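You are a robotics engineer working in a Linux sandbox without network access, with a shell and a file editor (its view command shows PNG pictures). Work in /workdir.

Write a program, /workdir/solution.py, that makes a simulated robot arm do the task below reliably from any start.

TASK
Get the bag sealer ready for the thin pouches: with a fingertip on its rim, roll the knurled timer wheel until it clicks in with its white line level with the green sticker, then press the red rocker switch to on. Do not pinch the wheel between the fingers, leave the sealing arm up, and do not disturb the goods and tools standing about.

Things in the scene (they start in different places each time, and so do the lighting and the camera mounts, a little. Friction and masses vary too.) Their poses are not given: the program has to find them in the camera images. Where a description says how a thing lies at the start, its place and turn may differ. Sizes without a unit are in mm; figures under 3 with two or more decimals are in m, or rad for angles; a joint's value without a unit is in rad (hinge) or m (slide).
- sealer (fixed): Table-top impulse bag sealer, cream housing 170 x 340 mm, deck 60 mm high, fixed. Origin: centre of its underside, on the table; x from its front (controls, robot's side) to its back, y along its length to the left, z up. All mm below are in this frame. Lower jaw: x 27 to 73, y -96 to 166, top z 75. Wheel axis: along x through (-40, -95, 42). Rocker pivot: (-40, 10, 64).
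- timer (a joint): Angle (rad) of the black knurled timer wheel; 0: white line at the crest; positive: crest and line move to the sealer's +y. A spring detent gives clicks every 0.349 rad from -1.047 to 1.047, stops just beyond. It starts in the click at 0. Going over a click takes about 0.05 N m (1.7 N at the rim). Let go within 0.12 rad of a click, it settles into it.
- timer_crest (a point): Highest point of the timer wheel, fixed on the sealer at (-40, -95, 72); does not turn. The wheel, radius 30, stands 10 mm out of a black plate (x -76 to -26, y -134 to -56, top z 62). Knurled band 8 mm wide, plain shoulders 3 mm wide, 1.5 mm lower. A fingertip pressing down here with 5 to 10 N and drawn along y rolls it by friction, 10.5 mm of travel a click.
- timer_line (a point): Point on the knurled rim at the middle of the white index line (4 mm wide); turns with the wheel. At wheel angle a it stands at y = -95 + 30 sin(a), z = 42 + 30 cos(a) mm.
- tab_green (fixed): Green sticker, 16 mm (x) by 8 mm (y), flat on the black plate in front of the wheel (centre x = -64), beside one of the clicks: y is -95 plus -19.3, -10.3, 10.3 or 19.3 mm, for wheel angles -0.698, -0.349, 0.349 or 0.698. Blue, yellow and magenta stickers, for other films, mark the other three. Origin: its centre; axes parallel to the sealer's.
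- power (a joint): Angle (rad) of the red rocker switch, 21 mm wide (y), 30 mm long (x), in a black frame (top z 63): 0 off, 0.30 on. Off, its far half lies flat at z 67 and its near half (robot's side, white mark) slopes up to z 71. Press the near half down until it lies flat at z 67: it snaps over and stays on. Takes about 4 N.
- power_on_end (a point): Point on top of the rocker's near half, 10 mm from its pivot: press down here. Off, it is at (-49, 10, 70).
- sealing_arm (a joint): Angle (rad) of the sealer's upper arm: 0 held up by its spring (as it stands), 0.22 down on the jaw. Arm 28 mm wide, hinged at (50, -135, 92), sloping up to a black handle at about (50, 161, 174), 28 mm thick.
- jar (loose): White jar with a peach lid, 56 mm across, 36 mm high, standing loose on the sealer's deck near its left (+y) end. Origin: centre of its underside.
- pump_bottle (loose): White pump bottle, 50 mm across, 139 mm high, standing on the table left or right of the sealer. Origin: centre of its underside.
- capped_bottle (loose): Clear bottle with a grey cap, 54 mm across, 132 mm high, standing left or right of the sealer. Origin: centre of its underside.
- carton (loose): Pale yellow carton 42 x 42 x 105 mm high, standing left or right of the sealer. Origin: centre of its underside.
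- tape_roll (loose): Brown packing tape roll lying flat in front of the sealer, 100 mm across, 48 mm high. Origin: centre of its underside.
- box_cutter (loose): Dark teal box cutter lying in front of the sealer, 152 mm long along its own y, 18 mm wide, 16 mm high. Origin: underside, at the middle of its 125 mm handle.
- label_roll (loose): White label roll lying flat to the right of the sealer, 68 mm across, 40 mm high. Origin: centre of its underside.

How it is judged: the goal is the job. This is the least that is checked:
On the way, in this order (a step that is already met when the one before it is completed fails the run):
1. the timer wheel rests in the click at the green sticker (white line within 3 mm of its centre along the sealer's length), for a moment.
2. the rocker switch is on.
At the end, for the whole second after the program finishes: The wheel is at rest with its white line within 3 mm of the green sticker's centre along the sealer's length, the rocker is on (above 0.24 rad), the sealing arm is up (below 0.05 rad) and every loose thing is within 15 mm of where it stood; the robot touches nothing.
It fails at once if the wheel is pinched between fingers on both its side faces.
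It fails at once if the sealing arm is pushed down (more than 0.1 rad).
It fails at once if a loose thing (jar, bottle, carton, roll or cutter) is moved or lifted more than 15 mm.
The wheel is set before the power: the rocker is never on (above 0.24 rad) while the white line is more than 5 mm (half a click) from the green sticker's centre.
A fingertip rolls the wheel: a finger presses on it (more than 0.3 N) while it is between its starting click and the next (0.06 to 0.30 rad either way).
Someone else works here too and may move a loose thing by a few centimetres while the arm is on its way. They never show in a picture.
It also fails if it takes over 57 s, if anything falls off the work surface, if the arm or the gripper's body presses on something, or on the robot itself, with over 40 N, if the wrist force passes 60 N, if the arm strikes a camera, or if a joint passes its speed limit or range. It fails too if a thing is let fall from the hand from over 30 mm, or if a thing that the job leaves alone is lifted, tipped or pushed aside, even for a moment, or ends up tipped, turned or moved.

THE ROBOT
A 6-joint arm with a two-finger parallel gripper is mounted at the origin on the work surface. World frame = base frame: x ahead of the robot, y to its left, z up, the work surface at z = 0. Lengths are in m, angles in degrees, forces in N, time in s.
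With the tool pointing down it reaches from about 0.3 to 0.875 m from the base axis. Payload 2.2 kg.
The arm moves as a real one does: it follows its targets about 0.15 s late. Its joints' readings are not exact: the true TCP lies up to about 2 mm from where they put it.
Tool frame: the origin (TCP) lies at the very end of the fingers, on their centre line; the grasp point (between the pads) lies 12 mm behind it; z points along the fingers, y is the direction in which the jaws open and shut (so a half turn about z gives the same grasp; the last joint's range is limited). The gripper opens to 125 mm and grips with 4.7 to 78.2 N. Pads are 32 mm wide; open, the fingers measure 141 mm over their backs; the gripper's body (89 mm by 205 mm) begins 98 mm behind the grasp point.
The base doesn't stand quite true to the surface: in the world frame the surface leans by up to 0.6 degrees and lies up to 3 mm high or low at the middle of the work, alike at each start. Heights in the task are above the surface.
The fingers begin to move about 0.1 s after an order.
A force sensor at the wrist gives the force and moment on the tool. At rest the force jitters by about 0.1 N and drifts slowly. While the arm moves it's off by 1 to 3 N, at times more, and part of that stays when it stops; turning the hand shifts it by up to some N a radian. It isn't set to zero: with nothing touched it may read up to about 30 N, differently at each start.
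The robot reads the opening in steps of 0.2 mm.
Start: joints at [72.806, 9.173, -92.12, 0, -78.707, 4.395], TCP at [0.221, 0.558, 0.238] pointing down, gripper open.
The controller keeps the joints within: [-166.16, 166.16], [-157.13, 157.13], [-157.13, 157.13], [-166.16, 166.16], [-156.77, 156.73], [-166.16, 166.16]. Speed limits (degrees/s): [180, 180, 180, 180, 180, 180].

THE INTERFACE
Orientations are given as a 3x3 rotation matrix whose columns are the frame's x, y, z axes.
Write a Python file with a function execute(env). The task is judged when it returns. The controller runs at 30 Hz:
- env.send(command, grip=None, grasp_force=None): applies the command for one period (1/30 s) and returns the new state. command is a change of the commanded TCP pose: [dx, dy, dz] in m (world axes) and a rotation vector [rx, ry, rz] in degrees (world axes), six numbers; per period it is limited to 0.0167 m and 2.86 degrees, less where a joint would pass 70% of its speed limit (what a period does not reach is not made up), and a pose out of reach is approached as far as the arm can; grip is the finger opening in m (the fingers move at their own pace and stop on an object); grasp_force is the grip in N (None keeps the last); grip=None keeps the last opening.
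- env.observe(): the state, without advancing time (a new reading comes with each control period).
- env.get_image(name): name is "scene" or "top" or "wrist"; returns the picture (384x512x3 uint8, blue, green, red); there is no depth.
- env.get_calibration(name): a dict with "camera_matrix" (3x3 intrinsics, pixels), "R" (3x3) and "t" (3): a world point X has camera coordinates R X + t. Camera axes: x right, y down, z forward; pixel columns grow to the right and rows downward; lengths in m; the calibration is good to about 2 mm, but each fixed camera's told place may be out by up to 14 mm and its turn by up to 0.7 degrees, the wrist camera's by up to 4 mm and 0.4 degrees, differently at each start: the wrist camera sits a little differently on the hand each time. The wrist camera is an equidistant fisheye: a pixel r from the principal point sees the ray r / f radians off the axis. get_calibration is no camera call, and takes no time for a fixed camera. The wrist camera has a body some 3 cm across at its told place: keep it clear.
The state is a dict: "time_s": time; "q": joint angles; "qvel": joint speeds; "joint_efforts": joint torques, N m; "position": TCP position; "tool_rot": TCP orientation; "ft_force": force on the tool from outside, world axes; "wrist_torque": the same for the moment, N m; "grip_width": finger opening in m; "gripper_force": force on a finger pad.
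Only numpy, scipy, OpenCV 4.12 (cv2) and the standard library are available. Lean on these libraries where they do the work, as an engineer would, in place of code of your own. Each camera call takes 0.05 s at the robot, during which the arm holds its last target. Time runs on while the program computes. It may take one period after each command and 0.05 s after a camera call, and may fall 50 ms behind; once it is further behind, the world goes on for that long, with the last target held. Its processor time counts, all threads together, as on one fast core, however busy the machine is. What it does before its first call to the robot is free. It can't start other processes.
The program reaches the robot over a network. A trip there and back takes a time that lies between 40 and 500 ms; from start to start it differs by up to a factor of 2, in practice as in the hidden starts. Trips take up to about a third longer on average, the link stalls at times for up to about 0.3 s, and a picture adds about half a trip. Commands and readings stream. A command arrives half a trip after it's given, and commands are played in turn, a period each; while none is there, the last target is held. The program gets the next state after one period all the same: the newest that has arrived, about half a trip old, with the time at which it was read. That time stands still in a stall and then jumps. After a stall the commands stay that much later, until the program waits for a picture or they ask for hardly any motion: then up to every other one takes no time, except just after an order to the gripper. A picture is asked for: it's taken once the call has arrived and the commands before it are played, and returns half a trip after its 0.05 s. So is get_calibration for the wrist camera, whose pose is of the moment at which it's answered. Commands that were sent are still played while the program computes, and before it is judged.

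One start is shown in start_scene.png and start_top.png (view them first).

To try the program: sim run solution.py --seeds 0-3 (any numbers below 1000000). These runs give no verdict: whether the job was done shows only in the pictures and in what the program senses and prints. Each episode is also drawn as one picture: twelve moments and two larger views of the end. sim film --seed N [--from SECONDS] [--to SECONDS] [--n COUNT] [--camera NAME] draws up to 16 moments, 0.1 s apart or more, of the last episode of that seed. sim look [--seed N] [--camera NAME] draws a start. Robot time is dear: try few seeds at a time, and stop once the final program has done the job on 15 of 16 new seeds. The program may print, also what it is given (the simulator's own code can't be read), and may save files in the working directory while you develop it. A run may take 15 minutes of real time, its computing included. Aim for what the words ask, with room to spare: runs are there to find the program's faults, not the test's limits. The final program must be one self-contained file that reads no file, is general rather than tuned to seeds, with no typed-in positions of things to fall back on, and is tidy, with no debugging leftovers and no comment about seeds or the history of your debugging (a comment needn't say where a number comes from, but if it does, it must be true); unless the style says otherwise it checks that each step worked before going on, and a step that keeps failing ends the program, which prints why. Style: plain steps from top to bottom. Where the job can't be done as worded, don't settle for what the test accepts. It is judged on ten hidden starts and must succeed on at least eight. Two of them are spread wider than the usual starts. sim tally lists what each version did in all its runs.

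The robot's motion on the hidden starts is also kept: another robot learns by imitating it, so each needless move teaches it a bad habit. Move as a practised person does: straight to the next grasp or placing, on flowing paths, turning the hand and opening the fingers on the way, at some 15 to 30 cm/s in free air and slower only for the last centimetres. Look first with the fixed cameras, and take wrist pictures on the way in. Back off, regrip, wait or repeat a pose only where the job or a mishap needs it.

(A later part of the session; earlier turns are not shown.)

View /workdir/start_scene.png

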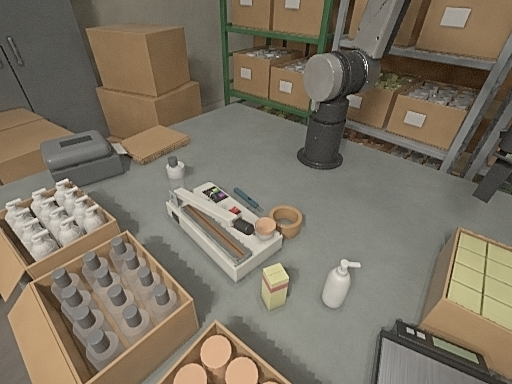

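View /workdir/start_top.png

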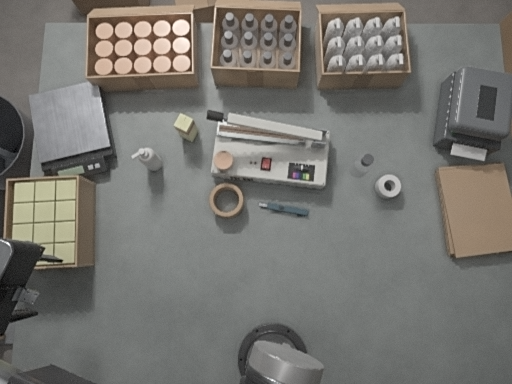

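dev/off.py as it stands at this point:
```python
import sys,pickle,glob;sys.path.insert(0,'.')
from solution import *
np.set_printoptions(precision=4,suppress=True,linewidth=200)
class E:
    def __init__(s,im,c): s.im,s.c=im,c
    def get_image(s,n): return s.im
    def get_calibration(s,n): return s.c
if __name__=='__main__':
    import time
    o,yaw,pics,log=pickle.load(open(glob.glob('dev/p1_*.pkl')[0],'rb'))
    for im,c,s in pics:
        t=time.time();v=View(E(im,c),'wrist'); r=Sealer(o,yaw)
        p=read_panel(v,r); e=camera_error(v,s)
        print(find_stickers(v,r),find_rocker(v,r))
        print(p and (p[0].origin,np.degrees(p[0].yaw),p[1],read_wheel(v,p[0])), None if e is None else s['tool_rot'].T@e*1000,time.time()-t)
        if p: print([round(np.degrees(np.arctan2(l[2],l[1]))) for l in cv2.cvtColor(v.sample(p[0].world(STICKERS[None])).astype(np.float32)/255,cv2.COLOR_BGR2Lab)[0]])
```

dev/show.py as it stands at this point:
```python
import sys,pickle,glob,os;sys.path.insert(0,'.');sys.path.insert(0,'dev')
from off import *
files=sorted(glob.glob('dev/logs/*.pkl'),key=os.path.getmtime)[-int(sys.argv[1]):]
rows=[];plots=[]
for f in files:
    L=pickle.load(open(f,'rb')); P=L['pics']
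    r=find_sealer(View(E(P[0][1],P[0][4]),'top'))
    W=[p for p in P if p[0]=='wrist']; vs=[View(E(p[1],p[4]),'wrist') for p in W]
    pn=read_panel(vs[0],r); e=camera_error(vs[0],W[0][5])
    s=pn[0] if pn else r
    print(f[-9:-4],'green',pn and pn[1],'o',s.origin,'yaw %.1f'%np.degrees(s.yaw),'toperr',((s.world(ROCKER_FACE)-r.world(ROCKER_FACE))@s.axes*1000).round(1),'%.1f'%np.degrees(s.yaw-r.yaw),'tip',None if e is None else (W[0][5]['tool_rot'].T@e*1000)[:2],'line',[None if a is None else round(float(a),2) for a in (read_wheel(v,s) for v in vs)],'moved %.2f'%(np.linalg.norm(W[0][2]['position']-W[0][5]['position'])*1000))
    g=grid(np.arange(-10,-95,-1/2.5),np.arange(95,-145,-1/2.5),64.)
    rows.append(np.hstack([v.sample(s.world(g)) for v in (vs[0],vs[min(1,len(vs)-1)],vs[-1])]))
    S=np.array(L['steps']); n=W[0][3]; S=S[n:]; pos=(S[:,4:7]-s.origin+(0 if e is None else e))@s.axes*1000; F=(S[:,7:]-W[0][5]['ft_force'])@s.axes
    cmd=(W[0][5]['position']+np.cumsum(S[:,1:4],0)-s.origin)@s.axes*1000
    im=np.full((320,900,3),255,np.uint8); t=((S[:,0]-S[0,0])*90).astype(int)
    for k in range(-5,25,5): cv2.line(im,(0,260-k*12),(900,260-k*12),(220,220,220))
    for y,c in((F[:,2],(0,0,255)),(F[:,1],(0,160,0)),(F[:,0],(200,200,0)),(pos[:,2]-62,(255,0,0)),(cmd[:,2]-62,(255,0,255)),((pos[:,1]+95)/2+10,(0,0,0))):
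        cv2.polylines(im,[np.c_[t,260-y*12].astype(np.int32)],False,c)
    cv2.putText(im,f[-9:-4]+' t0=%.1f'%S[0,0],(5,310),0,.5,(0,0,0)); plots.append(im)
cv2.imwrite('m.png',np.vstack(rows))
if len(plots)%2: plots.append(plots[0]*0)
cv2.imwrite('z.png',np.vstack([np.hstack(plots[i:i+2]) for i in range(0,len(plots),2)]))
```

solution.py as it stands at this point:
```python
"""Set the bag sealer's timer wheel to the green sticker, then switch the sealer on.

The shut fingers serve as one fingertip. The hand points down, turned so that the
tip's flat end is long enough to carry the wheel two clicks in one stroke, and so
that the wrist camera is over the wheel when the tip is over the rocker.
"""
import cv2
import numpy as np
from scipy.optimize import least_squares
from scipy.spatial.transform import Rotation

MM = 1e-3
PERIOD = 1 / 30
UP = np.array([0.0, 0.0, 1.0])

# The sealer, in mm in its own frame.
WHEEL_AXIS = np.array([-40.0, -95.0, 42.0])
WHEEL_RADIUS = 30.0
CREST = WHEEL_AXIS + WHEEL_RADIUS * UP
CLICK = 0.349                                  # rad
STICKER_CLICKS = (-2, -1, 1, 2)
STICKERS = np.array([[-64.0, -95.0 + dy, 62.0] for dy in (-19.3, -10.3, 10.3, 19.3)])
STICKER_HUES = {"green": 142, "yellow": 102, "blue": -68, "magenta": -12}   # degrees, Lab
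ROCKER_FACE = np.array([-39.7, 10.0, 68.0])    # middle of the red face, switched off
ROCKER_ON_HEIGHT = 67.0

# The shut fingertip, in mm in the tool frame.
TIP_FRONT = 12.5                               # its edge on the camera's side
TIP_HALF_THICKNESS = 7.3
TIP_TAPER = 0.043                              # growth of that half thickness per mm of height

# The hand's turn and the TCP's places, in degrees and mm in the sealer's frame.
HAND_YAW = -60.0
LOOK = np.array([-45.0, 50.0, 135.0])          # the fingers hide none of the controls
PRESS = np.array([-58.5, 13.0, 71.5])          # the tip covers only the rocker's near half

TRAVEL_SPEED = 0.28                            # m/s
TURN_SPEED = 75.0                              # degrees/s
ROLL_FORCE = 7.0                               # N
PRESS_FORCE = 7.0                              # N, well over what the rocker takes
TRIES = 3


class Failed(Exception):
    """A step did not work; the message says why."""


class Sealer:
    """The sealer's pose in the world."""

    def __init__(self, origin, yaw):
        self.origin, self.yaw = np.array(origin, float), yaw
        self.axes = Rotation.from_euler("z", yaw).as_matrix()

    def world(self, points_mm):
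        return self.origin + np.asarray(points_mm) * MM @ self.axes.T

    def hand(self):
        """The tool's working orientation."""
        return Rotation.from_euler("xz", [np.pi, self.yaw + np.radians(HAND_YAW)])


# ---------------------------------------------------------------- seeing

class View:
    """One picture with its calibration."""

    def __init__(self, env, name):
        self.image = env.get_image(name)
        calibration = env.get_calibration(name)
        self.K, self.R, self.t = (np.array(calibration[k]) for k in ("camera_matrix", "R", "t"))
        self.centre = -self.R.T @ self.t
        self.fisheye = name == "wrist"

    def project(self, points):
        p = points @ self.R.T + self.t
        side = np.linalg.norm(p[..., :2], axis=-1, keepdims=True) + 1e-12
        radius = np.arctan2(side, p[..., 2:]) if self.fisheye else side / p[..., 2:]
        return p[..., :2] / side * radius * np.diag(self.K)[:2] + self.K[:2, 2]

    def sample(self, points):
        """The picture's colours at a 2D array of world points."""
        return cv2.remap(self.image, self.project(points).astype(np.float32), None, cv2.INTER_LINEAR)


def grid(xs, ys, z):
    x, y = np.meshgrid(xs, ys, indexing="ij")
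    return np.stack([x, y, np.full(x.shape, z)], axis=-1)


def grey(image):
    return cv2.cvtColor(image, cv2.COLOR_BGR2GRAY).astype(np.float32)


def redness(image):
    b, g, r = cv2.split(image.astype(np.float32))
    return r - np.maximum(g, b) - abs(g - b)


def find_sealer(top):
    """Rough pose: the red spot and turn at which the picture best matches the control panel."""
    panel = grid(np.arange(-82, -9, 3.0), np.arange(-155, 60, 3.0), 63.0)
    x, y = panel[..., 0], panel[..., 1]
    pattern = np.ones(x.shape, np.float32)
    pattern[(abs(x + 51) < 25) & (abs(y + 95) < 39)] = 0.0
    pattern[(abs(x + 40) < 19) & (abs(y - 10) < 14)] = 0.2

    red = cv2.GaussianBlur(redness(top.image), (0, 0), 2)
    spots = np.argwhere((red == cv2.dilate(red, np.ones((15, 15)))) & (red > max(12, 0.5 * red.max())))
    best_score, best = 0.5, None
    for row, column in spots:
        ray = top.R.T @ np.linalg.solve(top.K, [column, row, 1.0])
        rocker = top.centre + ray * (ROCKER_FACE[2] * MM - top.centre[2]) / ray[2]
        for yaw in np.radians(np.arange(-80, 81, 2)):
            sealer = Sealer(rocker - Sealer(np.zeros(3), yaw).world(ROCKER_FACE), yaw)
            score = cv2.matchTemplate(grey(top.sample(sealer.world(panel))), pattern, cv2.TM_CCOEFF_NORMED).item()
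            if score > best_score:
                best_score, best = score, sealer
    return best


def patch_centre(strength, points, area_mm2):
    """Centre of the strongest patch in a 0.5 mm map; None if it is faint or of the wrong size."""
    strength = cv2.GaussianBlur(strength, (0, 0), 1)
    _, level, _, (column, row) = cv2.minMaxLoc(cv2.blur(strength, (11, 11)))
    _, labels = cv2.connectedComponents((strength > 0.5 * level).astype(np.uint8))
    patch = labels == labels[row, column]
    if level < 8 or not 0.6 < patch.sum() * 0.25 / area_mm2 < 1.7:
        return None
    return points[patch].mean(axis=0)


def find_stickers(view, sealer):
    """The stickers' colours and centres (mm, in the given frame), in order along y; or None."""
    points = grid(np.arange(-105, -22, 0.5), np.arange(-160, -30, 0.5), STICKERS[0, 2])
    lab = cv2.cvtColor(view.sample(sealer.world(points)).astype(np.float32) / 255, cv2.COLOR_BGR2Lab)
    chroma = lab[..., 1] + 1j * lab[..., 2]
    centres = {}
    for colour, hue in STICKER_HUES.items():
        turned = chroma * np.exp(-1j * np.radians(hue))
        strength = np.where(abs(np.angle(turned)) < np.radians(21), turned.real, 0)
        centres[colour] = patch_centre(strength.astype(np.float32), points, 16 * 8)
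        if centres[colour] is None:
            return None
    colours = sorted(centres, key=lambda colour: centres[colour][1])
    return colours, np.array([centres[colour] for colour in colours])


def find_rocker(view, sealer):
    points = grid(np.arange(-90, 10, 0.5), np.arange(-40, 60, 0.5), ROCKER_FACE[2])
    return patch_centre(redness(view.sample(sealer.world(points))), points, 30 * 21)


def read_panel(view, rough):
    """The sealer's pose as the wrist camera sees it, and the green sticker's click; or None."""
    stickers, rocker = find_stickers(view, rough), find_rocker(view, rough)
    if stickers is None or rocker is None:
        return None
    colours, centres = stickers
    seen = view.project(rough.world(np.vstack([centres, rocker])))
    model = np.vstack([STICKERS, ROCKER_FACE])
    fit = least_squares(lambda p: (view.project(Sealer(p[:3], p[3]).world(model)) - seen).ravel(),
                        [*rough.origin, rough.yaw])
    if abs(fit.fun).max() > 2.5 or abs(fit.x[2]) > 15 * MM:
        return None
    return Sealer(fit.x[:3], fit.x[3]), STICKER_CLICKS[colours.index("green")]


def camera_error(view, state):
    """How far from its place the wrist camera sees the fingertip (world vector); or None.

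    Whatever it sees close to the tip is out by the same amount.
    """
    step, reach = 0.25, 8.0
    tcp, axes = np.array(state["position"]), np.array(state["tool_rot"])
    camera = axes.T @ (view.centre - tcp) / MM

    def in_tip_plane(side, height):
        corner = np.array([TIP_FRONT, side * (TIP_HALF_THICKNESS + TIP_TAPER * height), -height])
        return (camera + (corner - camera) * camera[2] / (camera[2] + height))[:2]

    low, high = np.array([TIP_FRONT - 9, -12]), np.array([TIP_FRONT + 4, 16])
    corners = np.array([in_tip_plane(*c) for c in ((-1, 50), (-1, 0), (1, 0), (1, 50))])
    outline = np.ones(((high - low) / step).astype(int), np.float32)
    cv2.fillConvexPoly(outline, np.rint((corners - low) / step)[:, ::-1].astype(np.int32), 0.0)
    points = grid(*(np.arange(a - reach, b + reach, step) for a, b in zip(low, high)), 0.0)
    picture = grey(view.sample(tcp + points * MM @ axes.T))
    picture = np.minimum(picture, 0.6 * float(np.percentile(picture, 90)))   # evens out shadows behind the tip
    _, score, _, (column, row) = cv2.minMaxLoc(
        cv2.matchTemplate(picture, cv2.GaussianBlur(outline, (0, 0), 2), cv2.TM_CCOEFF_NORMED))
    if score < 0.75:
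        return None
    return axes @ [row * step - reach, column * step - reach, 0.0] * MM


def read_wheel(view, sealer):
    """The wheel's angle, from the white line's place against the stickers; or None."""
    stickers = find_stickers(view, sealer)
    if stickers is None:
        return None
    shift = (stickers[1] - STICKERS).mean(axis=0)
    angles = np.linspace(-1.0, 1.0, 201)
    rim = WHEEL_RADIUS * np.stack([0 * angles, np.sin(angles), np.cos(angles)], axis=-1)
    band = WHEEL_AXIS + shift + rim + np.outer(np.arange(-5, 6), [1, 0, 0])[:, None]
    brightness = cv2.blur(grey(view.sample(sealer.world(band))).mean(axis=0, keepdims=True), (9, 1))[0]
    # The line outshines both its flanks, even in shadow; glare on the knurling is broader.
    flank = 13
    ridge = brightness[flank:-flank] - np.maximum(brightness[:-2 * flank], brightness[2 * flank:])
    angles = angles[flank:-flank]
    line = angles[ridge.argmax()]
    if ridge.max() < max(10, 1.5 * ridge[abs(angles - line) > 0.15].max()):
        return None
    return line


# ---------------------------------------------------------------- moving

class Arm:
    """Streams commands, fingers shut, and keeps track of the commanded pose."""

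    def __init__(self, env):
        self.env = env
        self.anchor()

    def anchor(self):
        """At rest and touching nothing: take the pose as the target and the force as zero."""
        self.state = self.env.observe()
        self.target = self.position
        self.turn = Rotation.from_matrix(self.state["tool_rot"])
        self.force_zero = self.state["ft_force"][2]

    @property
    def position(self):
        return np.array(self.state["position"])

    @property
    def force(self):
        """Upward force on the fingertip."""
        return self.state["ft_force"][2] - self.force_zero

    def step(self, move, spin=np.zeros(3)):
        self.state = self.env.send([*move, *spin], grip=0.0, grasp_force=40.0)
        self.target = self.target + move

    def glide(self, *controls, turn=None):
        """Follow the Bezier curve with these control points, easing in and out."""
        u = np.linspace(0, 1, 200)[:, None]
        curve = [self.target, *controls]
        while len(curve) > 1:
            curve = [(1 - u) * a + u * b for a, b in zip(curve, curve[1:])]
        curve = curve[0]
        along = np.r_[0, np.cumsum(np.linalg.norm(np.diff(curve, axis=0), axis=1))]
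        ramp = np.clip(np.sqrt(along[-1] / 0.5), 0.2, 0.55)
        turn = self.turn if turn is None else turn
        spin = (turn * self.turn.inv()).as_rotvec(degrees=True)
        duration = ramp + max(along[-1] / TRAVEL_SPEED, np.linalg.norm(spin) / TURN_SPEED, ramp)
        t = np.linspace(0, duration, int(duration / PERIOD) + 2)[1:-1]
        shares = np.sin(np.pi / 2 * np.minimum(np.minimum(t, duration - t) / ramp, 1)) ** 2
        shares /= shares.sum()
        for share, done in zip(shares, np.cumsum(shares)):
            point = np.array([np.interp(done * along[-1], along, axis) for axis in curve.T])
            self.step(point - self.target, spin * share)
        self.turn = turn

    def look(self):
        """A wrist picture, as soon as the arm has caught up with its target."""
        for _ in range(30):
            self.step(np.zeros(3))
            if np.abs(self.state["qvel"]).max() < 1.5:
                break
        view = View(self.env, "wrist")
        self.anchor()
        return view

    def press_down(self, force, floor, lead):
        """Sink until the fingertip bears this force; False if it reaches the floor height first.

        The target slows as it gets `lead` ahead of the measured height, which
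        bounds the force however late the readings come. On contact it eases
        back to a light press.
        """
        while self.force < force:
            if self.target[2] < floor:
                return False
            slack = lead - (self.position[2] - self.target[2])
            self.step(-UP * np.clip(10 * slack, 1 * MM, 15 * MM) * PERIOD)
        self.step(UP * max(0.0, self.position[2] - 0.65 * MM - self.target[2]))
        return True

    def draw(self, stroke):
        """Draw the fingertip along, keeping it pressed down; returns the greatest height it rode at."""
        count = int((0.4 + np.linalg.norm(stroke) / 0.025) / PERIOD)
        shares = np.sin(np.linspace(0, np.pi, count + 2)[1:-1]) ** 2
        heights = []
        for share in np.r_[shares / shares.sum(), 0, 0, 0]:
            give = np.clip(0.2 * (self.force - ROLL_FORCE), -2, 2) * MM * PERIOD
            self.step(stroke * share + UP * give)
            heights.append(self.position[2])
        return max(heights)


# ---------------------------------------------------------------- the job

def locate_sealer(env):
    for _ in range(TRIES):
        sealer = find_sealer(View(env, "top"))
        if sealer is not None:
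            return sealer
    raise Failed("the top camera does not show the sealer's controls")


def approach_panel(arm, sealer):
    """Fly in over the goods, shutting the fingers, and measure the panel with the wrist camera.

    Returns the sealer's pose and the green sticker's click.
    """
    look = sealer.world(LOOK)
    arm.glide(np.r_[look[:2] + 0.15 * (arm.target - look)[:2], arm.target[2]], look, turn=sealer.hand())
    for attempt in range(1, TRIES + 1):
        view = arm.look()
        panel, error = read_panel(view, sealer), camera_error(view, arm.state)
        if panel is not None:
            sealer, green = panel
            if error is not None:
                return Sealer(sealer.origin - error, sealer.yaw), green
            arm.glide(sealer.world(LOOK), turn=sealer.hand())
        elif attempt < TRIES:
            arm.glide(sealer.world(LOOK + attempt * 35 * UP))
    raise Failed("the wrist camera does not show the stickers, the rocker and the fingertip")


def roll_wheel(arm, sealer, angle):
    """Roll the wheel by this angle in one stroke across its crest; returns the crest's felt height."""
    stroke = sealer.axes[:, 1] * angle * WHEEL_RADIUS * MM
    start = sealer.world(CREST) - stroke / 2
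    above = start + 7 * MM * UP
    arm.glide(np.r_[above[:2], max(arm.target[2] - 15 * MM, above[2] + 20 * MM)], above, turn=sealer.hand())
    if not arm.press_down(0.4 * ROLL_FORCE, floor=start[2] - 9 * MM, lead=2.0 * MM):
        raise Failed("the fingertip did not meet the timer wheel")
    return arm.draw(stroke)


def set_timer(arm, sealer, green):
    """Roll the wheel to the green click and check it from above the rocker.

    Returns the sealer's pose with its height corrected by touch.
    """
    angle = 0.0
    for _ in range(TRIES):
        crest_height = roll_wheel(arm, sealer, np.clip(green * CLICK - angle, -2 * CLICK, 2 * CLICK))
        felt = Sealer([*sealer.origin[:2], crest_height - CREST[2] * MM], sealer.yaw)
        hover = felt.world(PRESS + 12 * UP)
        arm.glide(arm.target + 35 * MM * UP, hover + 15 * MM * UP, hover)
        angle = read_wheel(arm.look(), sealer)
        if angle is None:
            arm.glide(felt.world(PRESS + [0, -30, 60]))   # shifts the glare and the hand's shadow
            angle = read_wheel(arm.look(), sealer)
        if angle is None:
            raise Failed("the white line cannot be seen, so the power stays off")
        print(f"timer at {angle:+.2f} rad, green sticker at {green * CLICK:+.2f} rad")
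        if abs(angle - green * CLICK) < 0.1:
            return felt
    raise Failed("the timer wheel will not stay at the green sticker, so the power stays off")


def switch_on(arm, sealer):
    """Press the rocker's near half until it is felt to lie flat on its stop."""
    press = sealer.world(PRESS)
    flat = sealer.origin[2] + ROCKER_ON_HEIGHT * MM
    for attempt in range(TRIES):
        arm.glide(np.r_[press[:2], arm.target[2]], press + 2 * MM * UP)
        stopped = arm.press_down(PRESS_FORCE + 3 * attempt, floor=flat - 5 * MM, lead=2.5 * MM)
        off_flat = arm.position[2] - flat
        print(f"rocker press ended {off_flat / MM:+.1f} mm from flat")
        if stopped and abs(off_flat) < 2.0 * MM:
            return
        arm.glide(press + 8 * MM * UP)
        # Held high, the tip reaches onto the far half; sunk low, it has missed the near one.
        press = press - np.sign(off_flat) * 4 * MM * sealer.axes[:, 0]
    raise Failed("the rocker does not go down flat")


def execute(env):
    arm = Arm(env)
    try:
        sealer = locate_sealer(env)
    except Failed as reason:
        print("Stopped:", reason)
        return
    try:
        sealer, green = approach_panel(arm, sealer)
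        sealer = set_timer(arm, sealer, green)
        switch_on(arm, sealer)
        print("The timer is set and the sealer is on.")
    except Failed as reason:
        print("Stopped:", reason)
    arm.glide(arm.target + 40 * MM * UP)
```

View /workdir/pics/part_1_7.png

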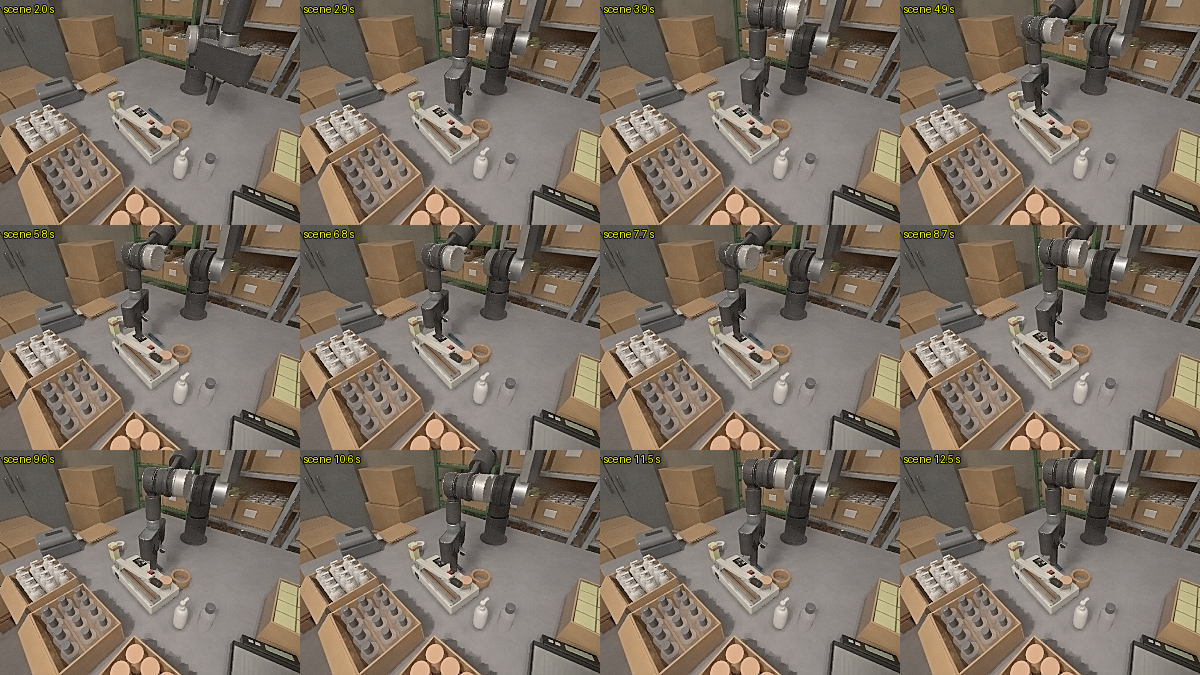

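```bash
cd /workdir; python3 - <<'E'
s=open('solution.py').read()
def rep(a,b):
    global s
    assert s.count(a)==1,a
    s=s.replace(a,b)
rep('''    def step(self''','''    @property
    def slow(self):
        """Nearly at rest, so that pictures and force readings can be trusted."""
        return np.abs(self.state["qvel"]).max() < 1.5

    def step(self''')
rep('''if np.abs(self.state["qvel"]).max() < 1.5:
                break''','''if self.slow:
                break''')
rep("while self.force < force:","while not (self.slow and self.force >= force):")
i=s.index("def execute")
s=s[:i]+'''def execute(env):
    arm = Arm(env)
    try:
        sealer = locate_sealer(env)
        sealer, green = approach_panel(arm, sealer)
        sealer = set_timer(arm, sealer, green)
        switch_on(arm, sealer)
        print("The timer is set and the sealer is on.")
    except Failed as reason:
        print("Stopped:", reason)
    arm.glide(arm.target + 40 * MM * UP)
'''
i=s.index("    for attempt in range(1, TRIES + 1):");j=s.index("    raise Failed(\"the wrist camera does not show the stickers")
s=s[:i]+'''    for attempt in range(TRIES):
        if attempt:
            arm.glide(sealer.world(LOOK + attempt * 30 * UP))   # a wider view and a new background
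        view = arm.look()
        panel, error = read_panel(view, sealer), camera_error(view, arm.state)
        if panel is not None:
            sealer, green = panel
            if error is not None:
                return Sealer(sealer.origin - error, sealer.yaw), green
'''+s[j:]
open('solution.py','w').write(s)
E
cat > dev/inject.py <<'E'

def _once(f,g):
    n=[0]
    def h(*a):
        n[0]+=1; return g(f,*a) if n[0]==1 else f(*a)
    return h
read_panel=_once(read_panel,lambda f,*a:None)
read_wheel=_once(read_wheel,lambda f,*a:None)
roll_wheel=_once(roll_wheel,lambda f,arm,s,a:f(arm,s,-np.sign(a)*CLICK))
PRESS=PRESS+[12,0,0]
E
cat solution.py dev/inject.py dev/tail.py > dev/run.py; sim run dev/run.py --seeds 11; sed -i 's/(S\[:,0\]-S\[0,0\])\*90/(S[:,0]-S[0,0])*32/' dev/show.py; python3 dev/show.py 1; python3 -c "
import cv2,numpy as np
cv2.imwrite('m.png',np.vstack([cv2.imread('m.png'),cv2.resize(cv2.imread('z.png')[:,:900],None,fx=2,fy=2)]))"
```

View /workdir/m.png

```text
seed 11: ran (23.16 s, 0.11 s of it while the program computed)
  peaks (forces smoothed over 0.04 s; joint_speed as a share of its limit): {'wrist_N': 12.72, 'joint_speed': 0.23}
  printed:
    timer at -0.33 rad, green sticker at +0.35 rad
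    timer at +0.34 rad, green sticker at +0.35 rad
    rocker press ended +1.9 mm from flat
    The timer is set and the sealer is on.
    tag 10422
seed 11 drawn, picture: /workdir/pics/film_15_11.png
1 run
10422 green 1 o [ 0.5708 -0.0236  0.0013] yaw -16.5 toperr [12.9  6.2  1.3] -0.5 tip [-1.75  1.25] line [0.01, 0.0, -0.33, -0.33, 0.35, 0.35] moved 0.30
```

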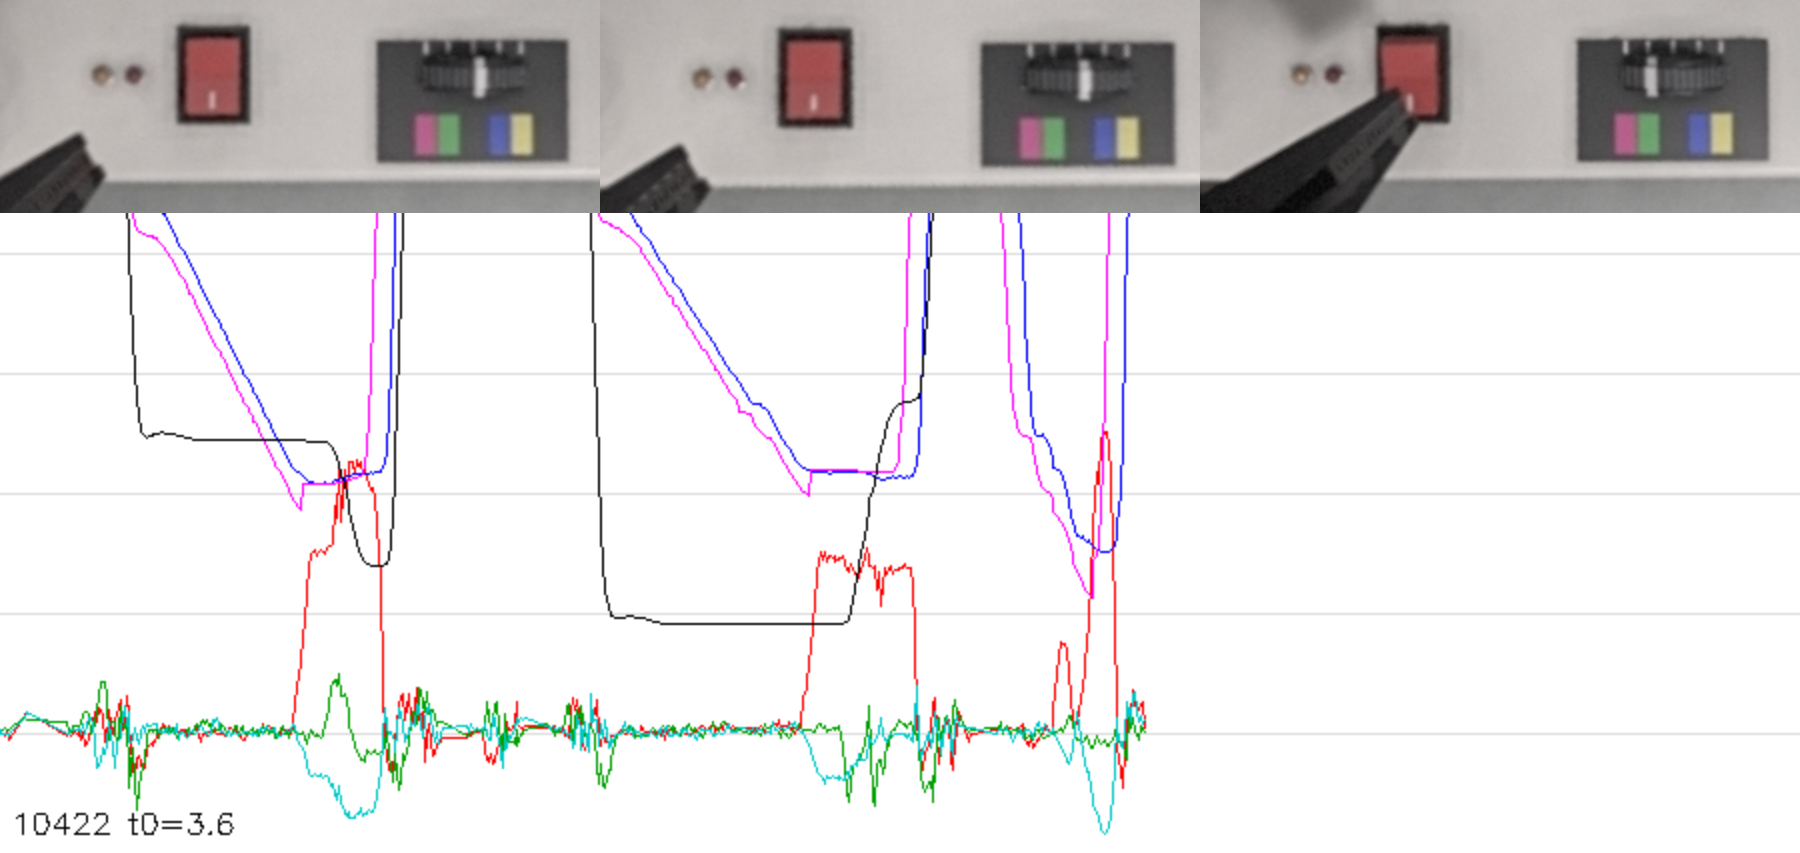

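```bash
cd /workdir; sim run solution.py --seeds 1000-1007 | grep -v "printed:" | sed 's/(forces smoothed.*limit)//'
```

```text
seed 1000: ran (13.54 s, 0.1 s of it while the program computed)
  peaks : {'wrist_N': 11.67, 'joint_speed': 0.18}
    timer at -0.69 rad, green sticker at -0.70 rad
    rocker press ended +0.8 mm from flat
    The timer is set and the sealer is on.
seed 1001: ran (12.98 s, 0.15 s of it while the program computed)
  peaks : {'wrist_N': 14.38, 'joint_speed': 0.21}
    timer at -0.69 rad, green sticker at -0.70 rad
    rocker press ended +0.7 mm from flat
    The timer is set and the sealer is on.
seed 1002: ran (12.67 s, 0.09 s of it while the program computed)
  peaks : {'wrist_N': 14.74, 'joint_speed': 0.22}
    timer at +0.35 rad, green sticker at +0.35 rad
    rocker press ended +0.8 mm from flat
    The timer is set and the sealer is on.
seed 1003: ran (12.42 s, 0.1 s of it while the program computed)
  peaks : {'wrist_N': 12.03, 'joint_speed': 0.18}
    timer at -0.67 rad, green sticker at -0.70 rad
    rocker press ended +0.9 mm from flat
    The timer is set and the sealer is on.
seed 1004: ran (13.57 s, 0.11 s of it while the program computed)
  peaks : {'wrist_N': 13.92, 'joint_speed': 0.2}
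    timer at +0.70 rad, green sticker at +0.70 rad
    rocker press ended +0.8 mm from flat
    The timer is set and the sealer is on.
seed 1005: ran (13.12 s, 0.14 s of it while the program computed)
  peaks : {'wrist_N': 13.83, 'joint_speed': 0.23}
    timer at -0.67 rad, green sticker at -0.70 rad
    rocker press ended +0.9 mm from flat
    The timer is set and the sealer is on.
seed 1006: ran (12.06 s, 0.1 s of it while the program computed)
  peaks : {'wrist_N': 13.53, 'joint_speed': 0.23}
    timer at -0.68 rad, green sticker at -0.70 rad
    rocker press ended +1.0 mm from flat
    The timer is set and the sealer is on.
seed 1007: ran (12.3 s, 0.1 s of it while the program computed)
  peaks : {'wrist_N': 13.77, 'joint_speed': 0.23}
    timer at -0.69 rad, green sticker at -0.70 rad
    rocker press ended +0.9 mm from flat
    The timer is set and the sealer is on.
seed 1000 drawn, picture: /workdir/pics/film_23_1000.png
seed 1001 drawn, picture: /workdir/pics/film_23_1001.png
seed 1002 drawn, picture: /workdir/pics/film_23_1002.png
seed 1003 drawn, picture: /workdir/pics/film_23_1003.png
seed 1004 drawn, picture: /workdir/pics/film_23_1004.png
seed 1005 drawn, picture: /workdir/pics/film_23_1005.png
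seed 1006 drawn, picture: /workdir/pics/film_23_1006.png
seed 1007 drawn, picture: /workdir/pics/film_23_1007.png
8 run
```

```bash
cd /workdir; sim run solution.py --seeds 1008-1015 | grep -v "printed:\|drawn" | sed 's/(forces smoothed.*limit)//'
python3 - <<'E'
import cv2,glob,numpy as np,subprocess,os
W=[];T=[]
for s in range(1000,1016):
    im=cv2.imread(glob.glob(f'pics/film_*_{s}.png')[0]); w=im[675:,:600]; t=im[675:,600:]
    c=cv2.resize(w[135:285,240:390],None,fx=3,fy=3,interpolation=cv2.INTER_CUBIC); cv2.putText(c,str(s),(5,20),0,.7,(0,0,255),2); W.append(c)
    a=cv2.resize(im[0:225,0:300][50:190,70:250],None,fx=1.3,fy=1.3); b=cv2.resize(im[450:675,900:1200][50:190,70:250],None,fx=1.3,fy=1.3); T.append(np.hstack([a,b]))
for n,A in(('m',W),('z',T)): cv2.imwrite(n+'.png',np.vstack([np.hstack(A[i:i+4]) for i in range(0,16,4)]))
E
sim tally
```

View /workdir/m.png

View /workdir/z.png

```text
seed 1008: ran (13.72 s, 0.1 s of it while the program computed)
  peaks : {'wrist_N': 13.21, 'joint_speed': 0.18}
    timer at -0.69 rad, green sticker at -0.70 rad
    rocker press ended +0.7 mm from flat
    The timer is set and the sealer is on.
seed 1009: ran (12.49 s, 0.11 s of it while the program computed)
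  peaks : {'wrist_N': 12.7, 'joint_speed': 0.18}
    timer at +0.35 rad, green sticker at +0.35 rad
    rocker press ended +0.8 mm from flat
    The timer is set and the sealer is on.
seed 1010: ran (12.93 s, 0.11 s of it while the program computed)
  peaks : {'wrist_N': 12.65, 'joint_speed': 0.22}
    timer at +0.70 rad, green sticker at +0.70 rad
    rocker press ended +0.9 mm from flat
    The timer is set and the sealer is on.
seed 1011: ran (12.88 s, 0.11 s of it while the program computed)
  peaks : {'wrist_N': 14.26, 'joint_speed': 0.26}
    timer at +0.70 rad, green sticker at +0.70 rad
    rocker press ended +1.0 mm from flat
    The timer is set and the sealer is on.
seed 1012: ran (13.27 s, 0.1 s of it while the program computed)
  peaks : {'wrist_N': 13.38, 'joint_speed': 0.18}
    timer at -0.68 rad, green sticker at -0.70 rad
    rocker press ended +0.8 mm from flat
    The timer is set and the sealer is on.
seed 1013: ran (12.05 s, 0.1 s of it while the program computed)
  peaks : {'wrist_N': 12.17, 'joint_speed': 0.2}
    timer at +0.34 rad, green sticker at +0.35 rad
    rocker press ended +0.7 mm from flat
    The timer is set and the sealer is on.
seed 1014: ran (12.01 s, 0.09 s of it while the program computed)
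  peaks : {'wrist_N': 12.74, 'joint_speed': 0.2}
    timer at +0.34 rad, green sticker at +0.35 rad
    rocker press ended +0.7 mm from flat
    The timer is set and the sealer is on.
seed 1015: ran (12.76 s, 0.1 s of it while the program computed)
  peaks : {'wrist_N': 12.88, 'joint_speed': 0.26}
    timer at +0.34 rad, green sticker at +0.35 rad
    rocker press ended +1.0 mm from flat
    The timer is set and the sealer is on.
8 run
version 1, dev/p0.py: 1 runs, on seeds 0; peak wrist force 1 N, highest fall 0 mm, largest shift of a thing to be left alone 0 mm
version 2, dev/p1.py: 1 runs, on seeds 0; peak wrist force 15 N, highest fall 0 mm, largest shift of a thing to be left alone 0 mm
version 3, dev/run.py: 2 runs, on seeds 0-1; peak wrist force 28 N, highest fall 0 mm, largest shift of a thing to be left alone 0 mm
version 4, dev/run.py: 4 runs, on seeds 1-4; peak wrist force 15 N, highest fall 0 mm, largest shift of a thing to be left alone 0 mm
version 5, dev/run.py: 6 runs, on seeds 5-10; peak wrist force 14 N, highest fall 0 mm, largest shift of a thing to be left alone 0 mm
version 6, dev/run.py: 1 runs, on seeds 11; peak wrist force 13 N, highest fall 0 mm, largest shift of a thing to be left alone 0 mm
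version 7, solution.py as it stands: 16 runs, on seeds 1000-1015; peak wrist force 15 N, highest fall 0 mm, largest shift of a thing to be left alone 0 mm
```

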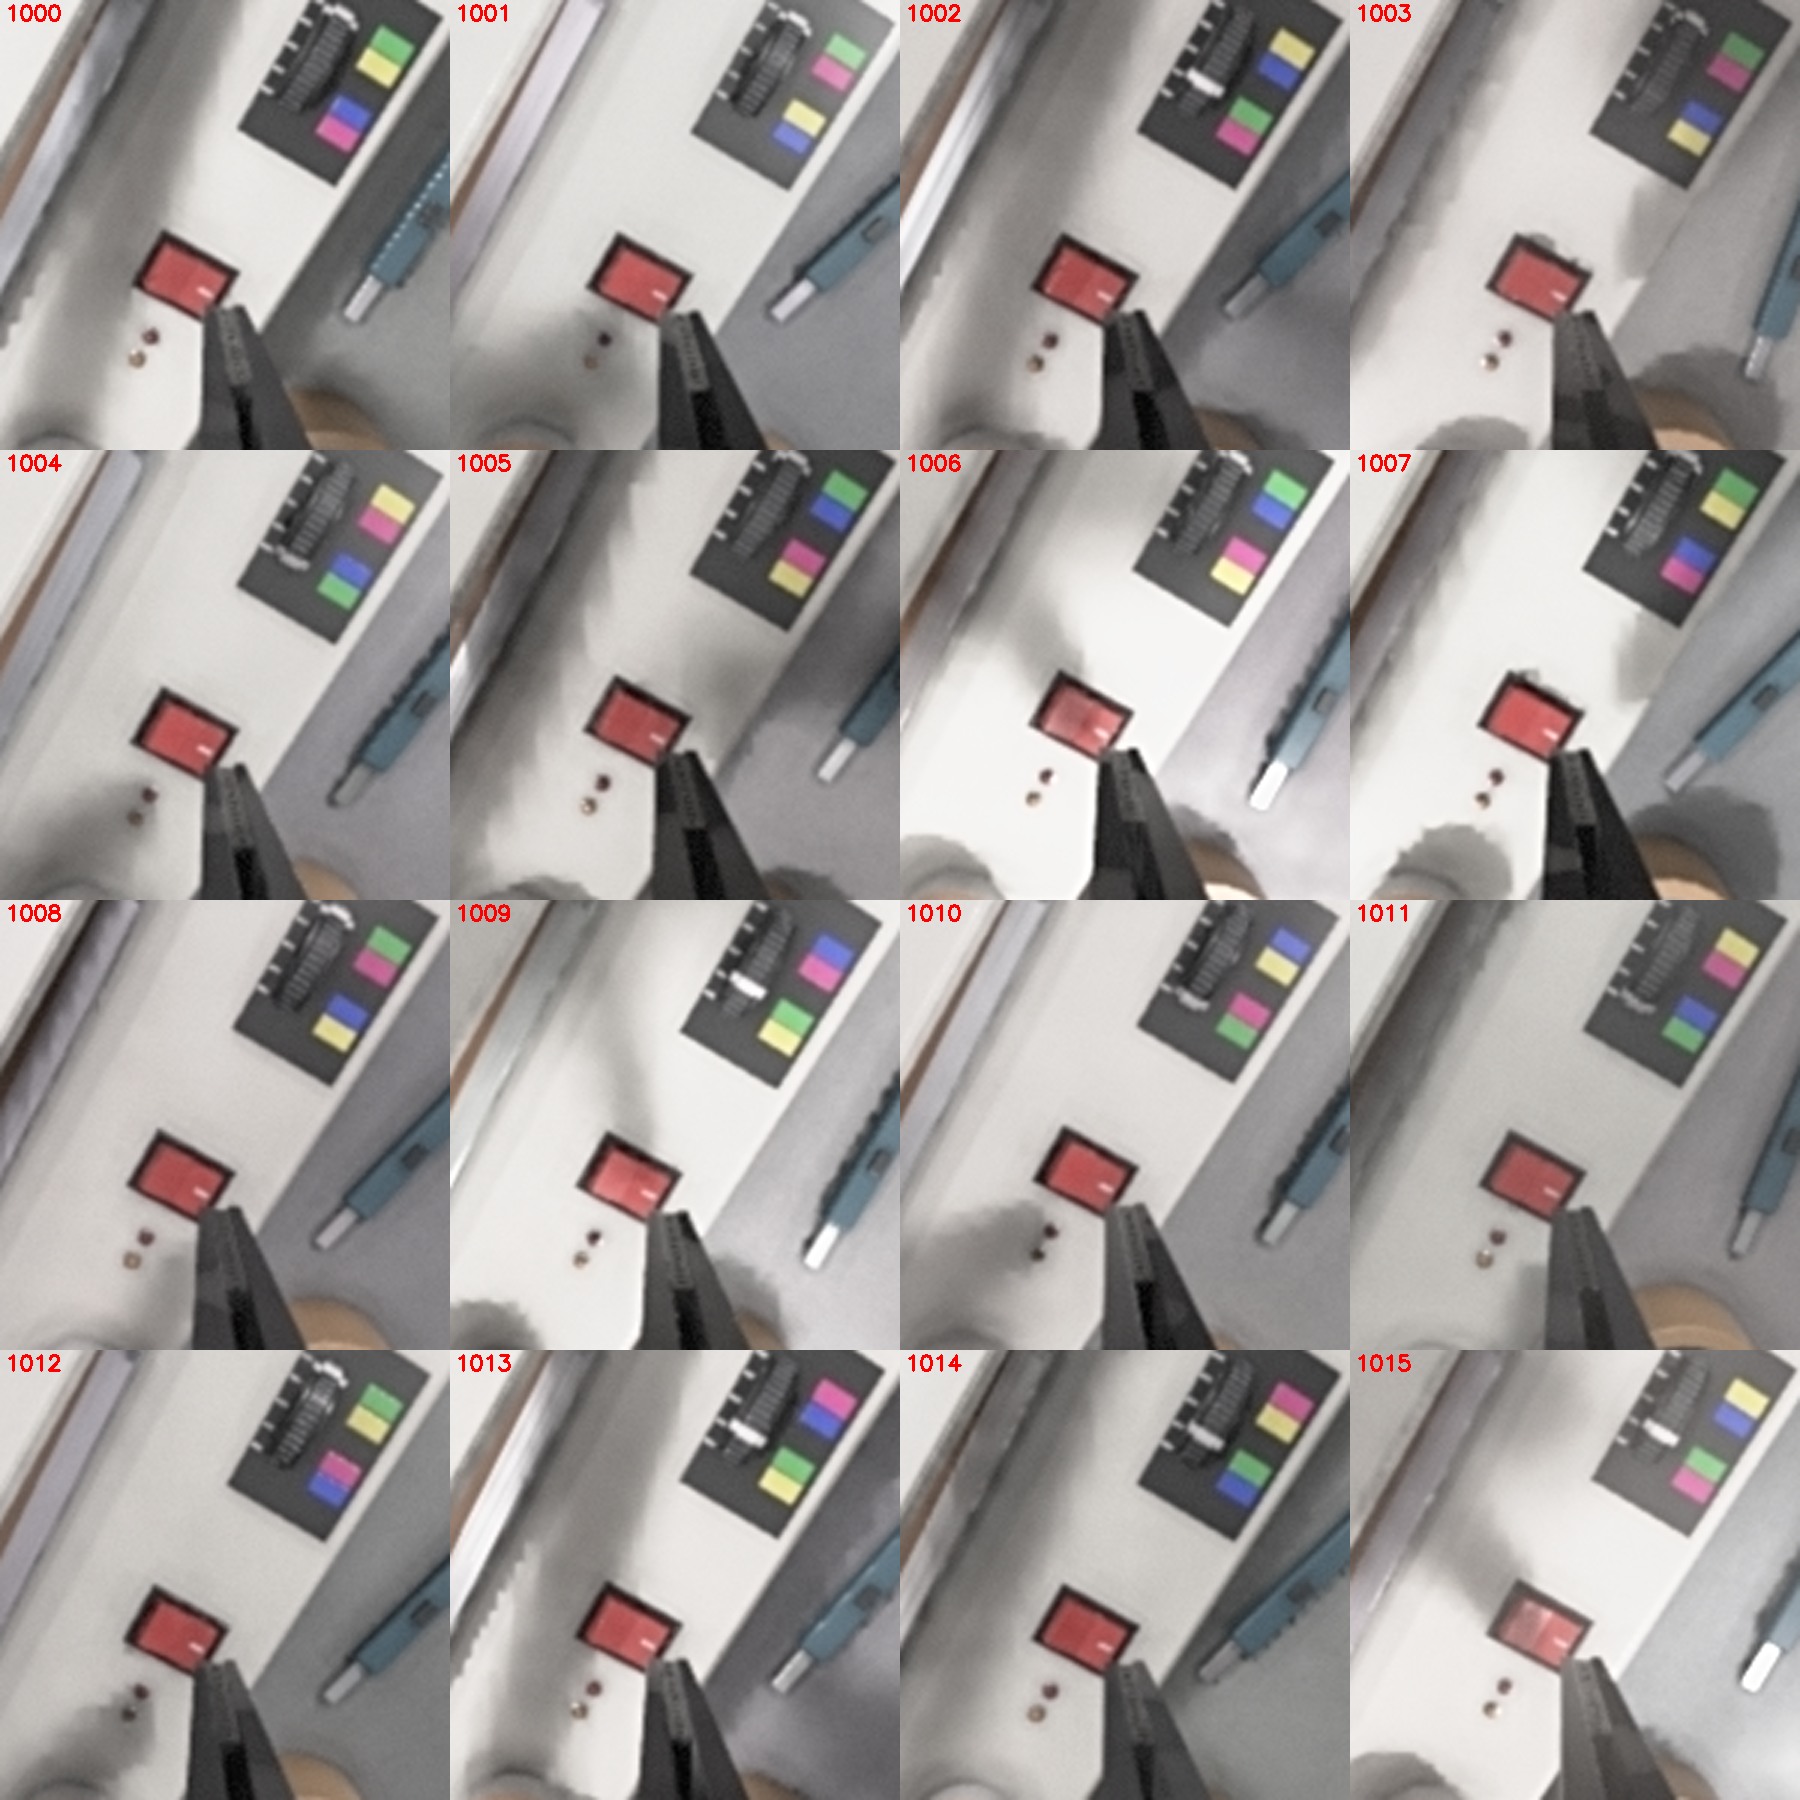

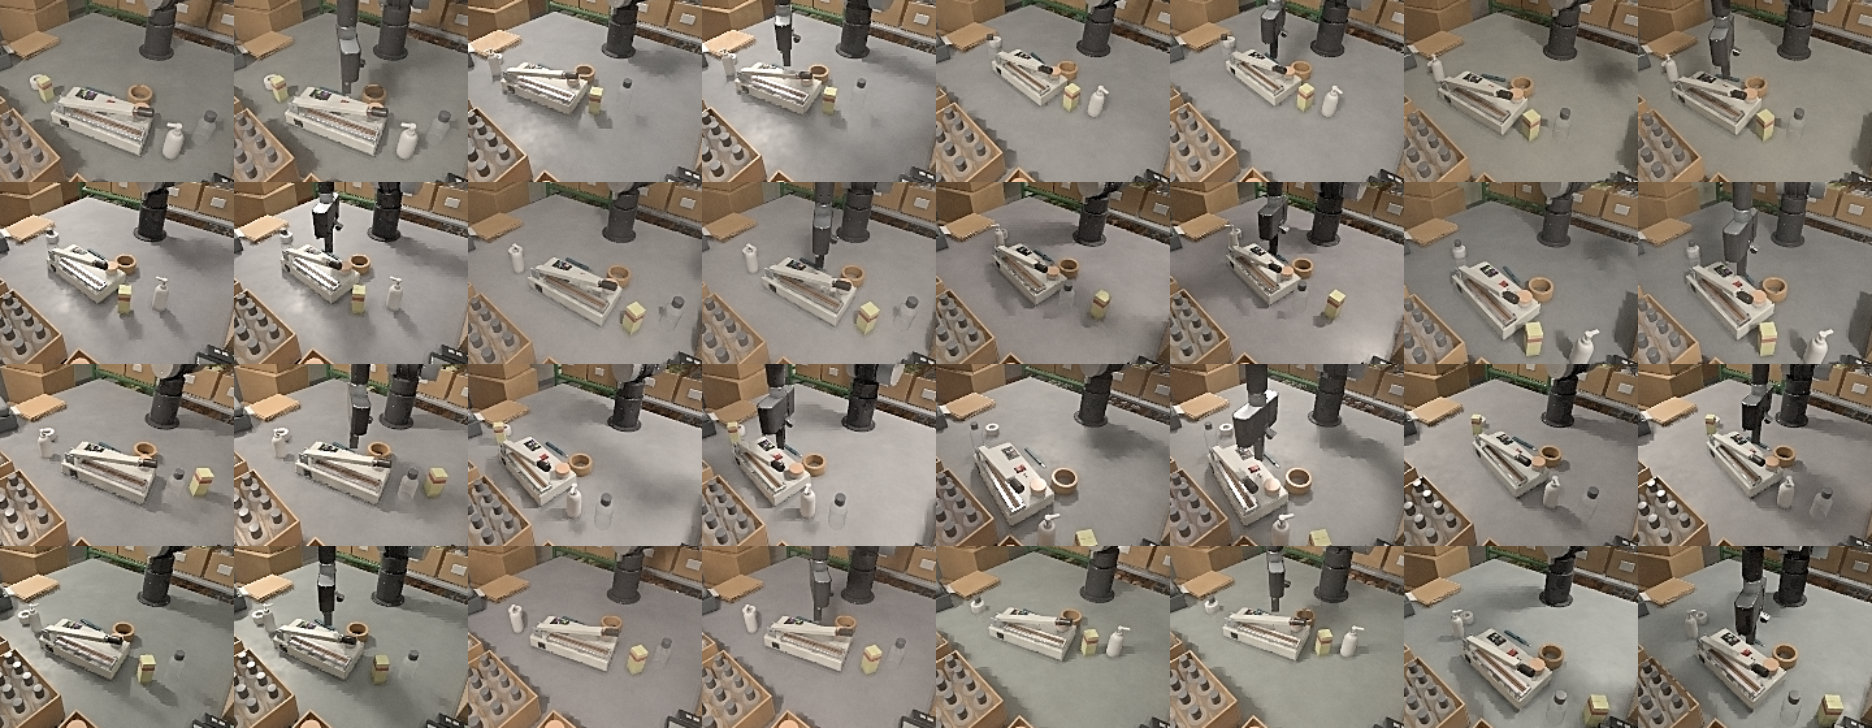

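```bash
cd /workdir; cat > dev/rock.py <<'E'
import sys,pickle,glob,os;sys.path.insert(0,'.');sys.path.insert(0,'dev')
from off import *
def tilt(v,s):
    # +y edge of the red face along x; its slope is the parallax of the face's tilt
    g=grid(np.arange(-51,-28.9,.5),np.arange(12,28,.1),67.); r=redness(v.sample(s.world(g)))
    r=cv2.GaussianBlur(r,(0,0),2); e=12+.1*np.argmin(np.diff(r,axis=1),axis=1)
    c=(v.centre-s.origin)@s.axes*1000
    return np.polyfit(g[:,0,0],e,1)[0]/((20.5-c[1])/(c[2]-67))
for f in sorted(glob.glob('dev/logs/*.pkl'),key=os.path.getmtime)[1:-1]:
    P=pickle.load(open(f,'rb'))['pics']; V=[View(E(p[1],p[4]),p[0]) for p in P]
    s=read_panel(V[1],find_sealer(V[0]))[0]
    print(f[-9:-4],'mean face slope after lift-off: %+.2f (off: -0.15, on: +0.15)'%tilt(V[-1],s))
E
python3 dev/rock.py; rm -f m.png z.png; python3 -m pyflakes solution.py 2>/dev/null; grep -n "open(\|seed" solution.py
```

```text
28514 mean face slope after lift-off: +0.21 (off: -0.15, on: +0.15)
51796 mean face slope after lift-off: +0.12 (off: -0.15, on: +0.15)
71006 mean face slope after lift-off: +0.14 (off: -0.15, on: +0.15)
19752 mean face slope after lift-off: +0.18 (off: -0.15, on: +0.15)
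65735 mean face slope after lift-off: +0.17 (off: -0.15, on: +0.15)
42097 mean face slope after lift-off: +0.11 (off: -0.15, on: +0.15)
50266 mean face slope after lift-off: +0.20 (off: -0.15, on: +0.15)
59146 mean face slope after lift-off: +0.30 (off: -0.15, on: +0.15)
33094 mean face slope after lift-off: +0.11 (off: -0.15, on: +0.15)
52086 mean face slope after lift-off: +0.38 (off: -0.15, on: +0.15)
```

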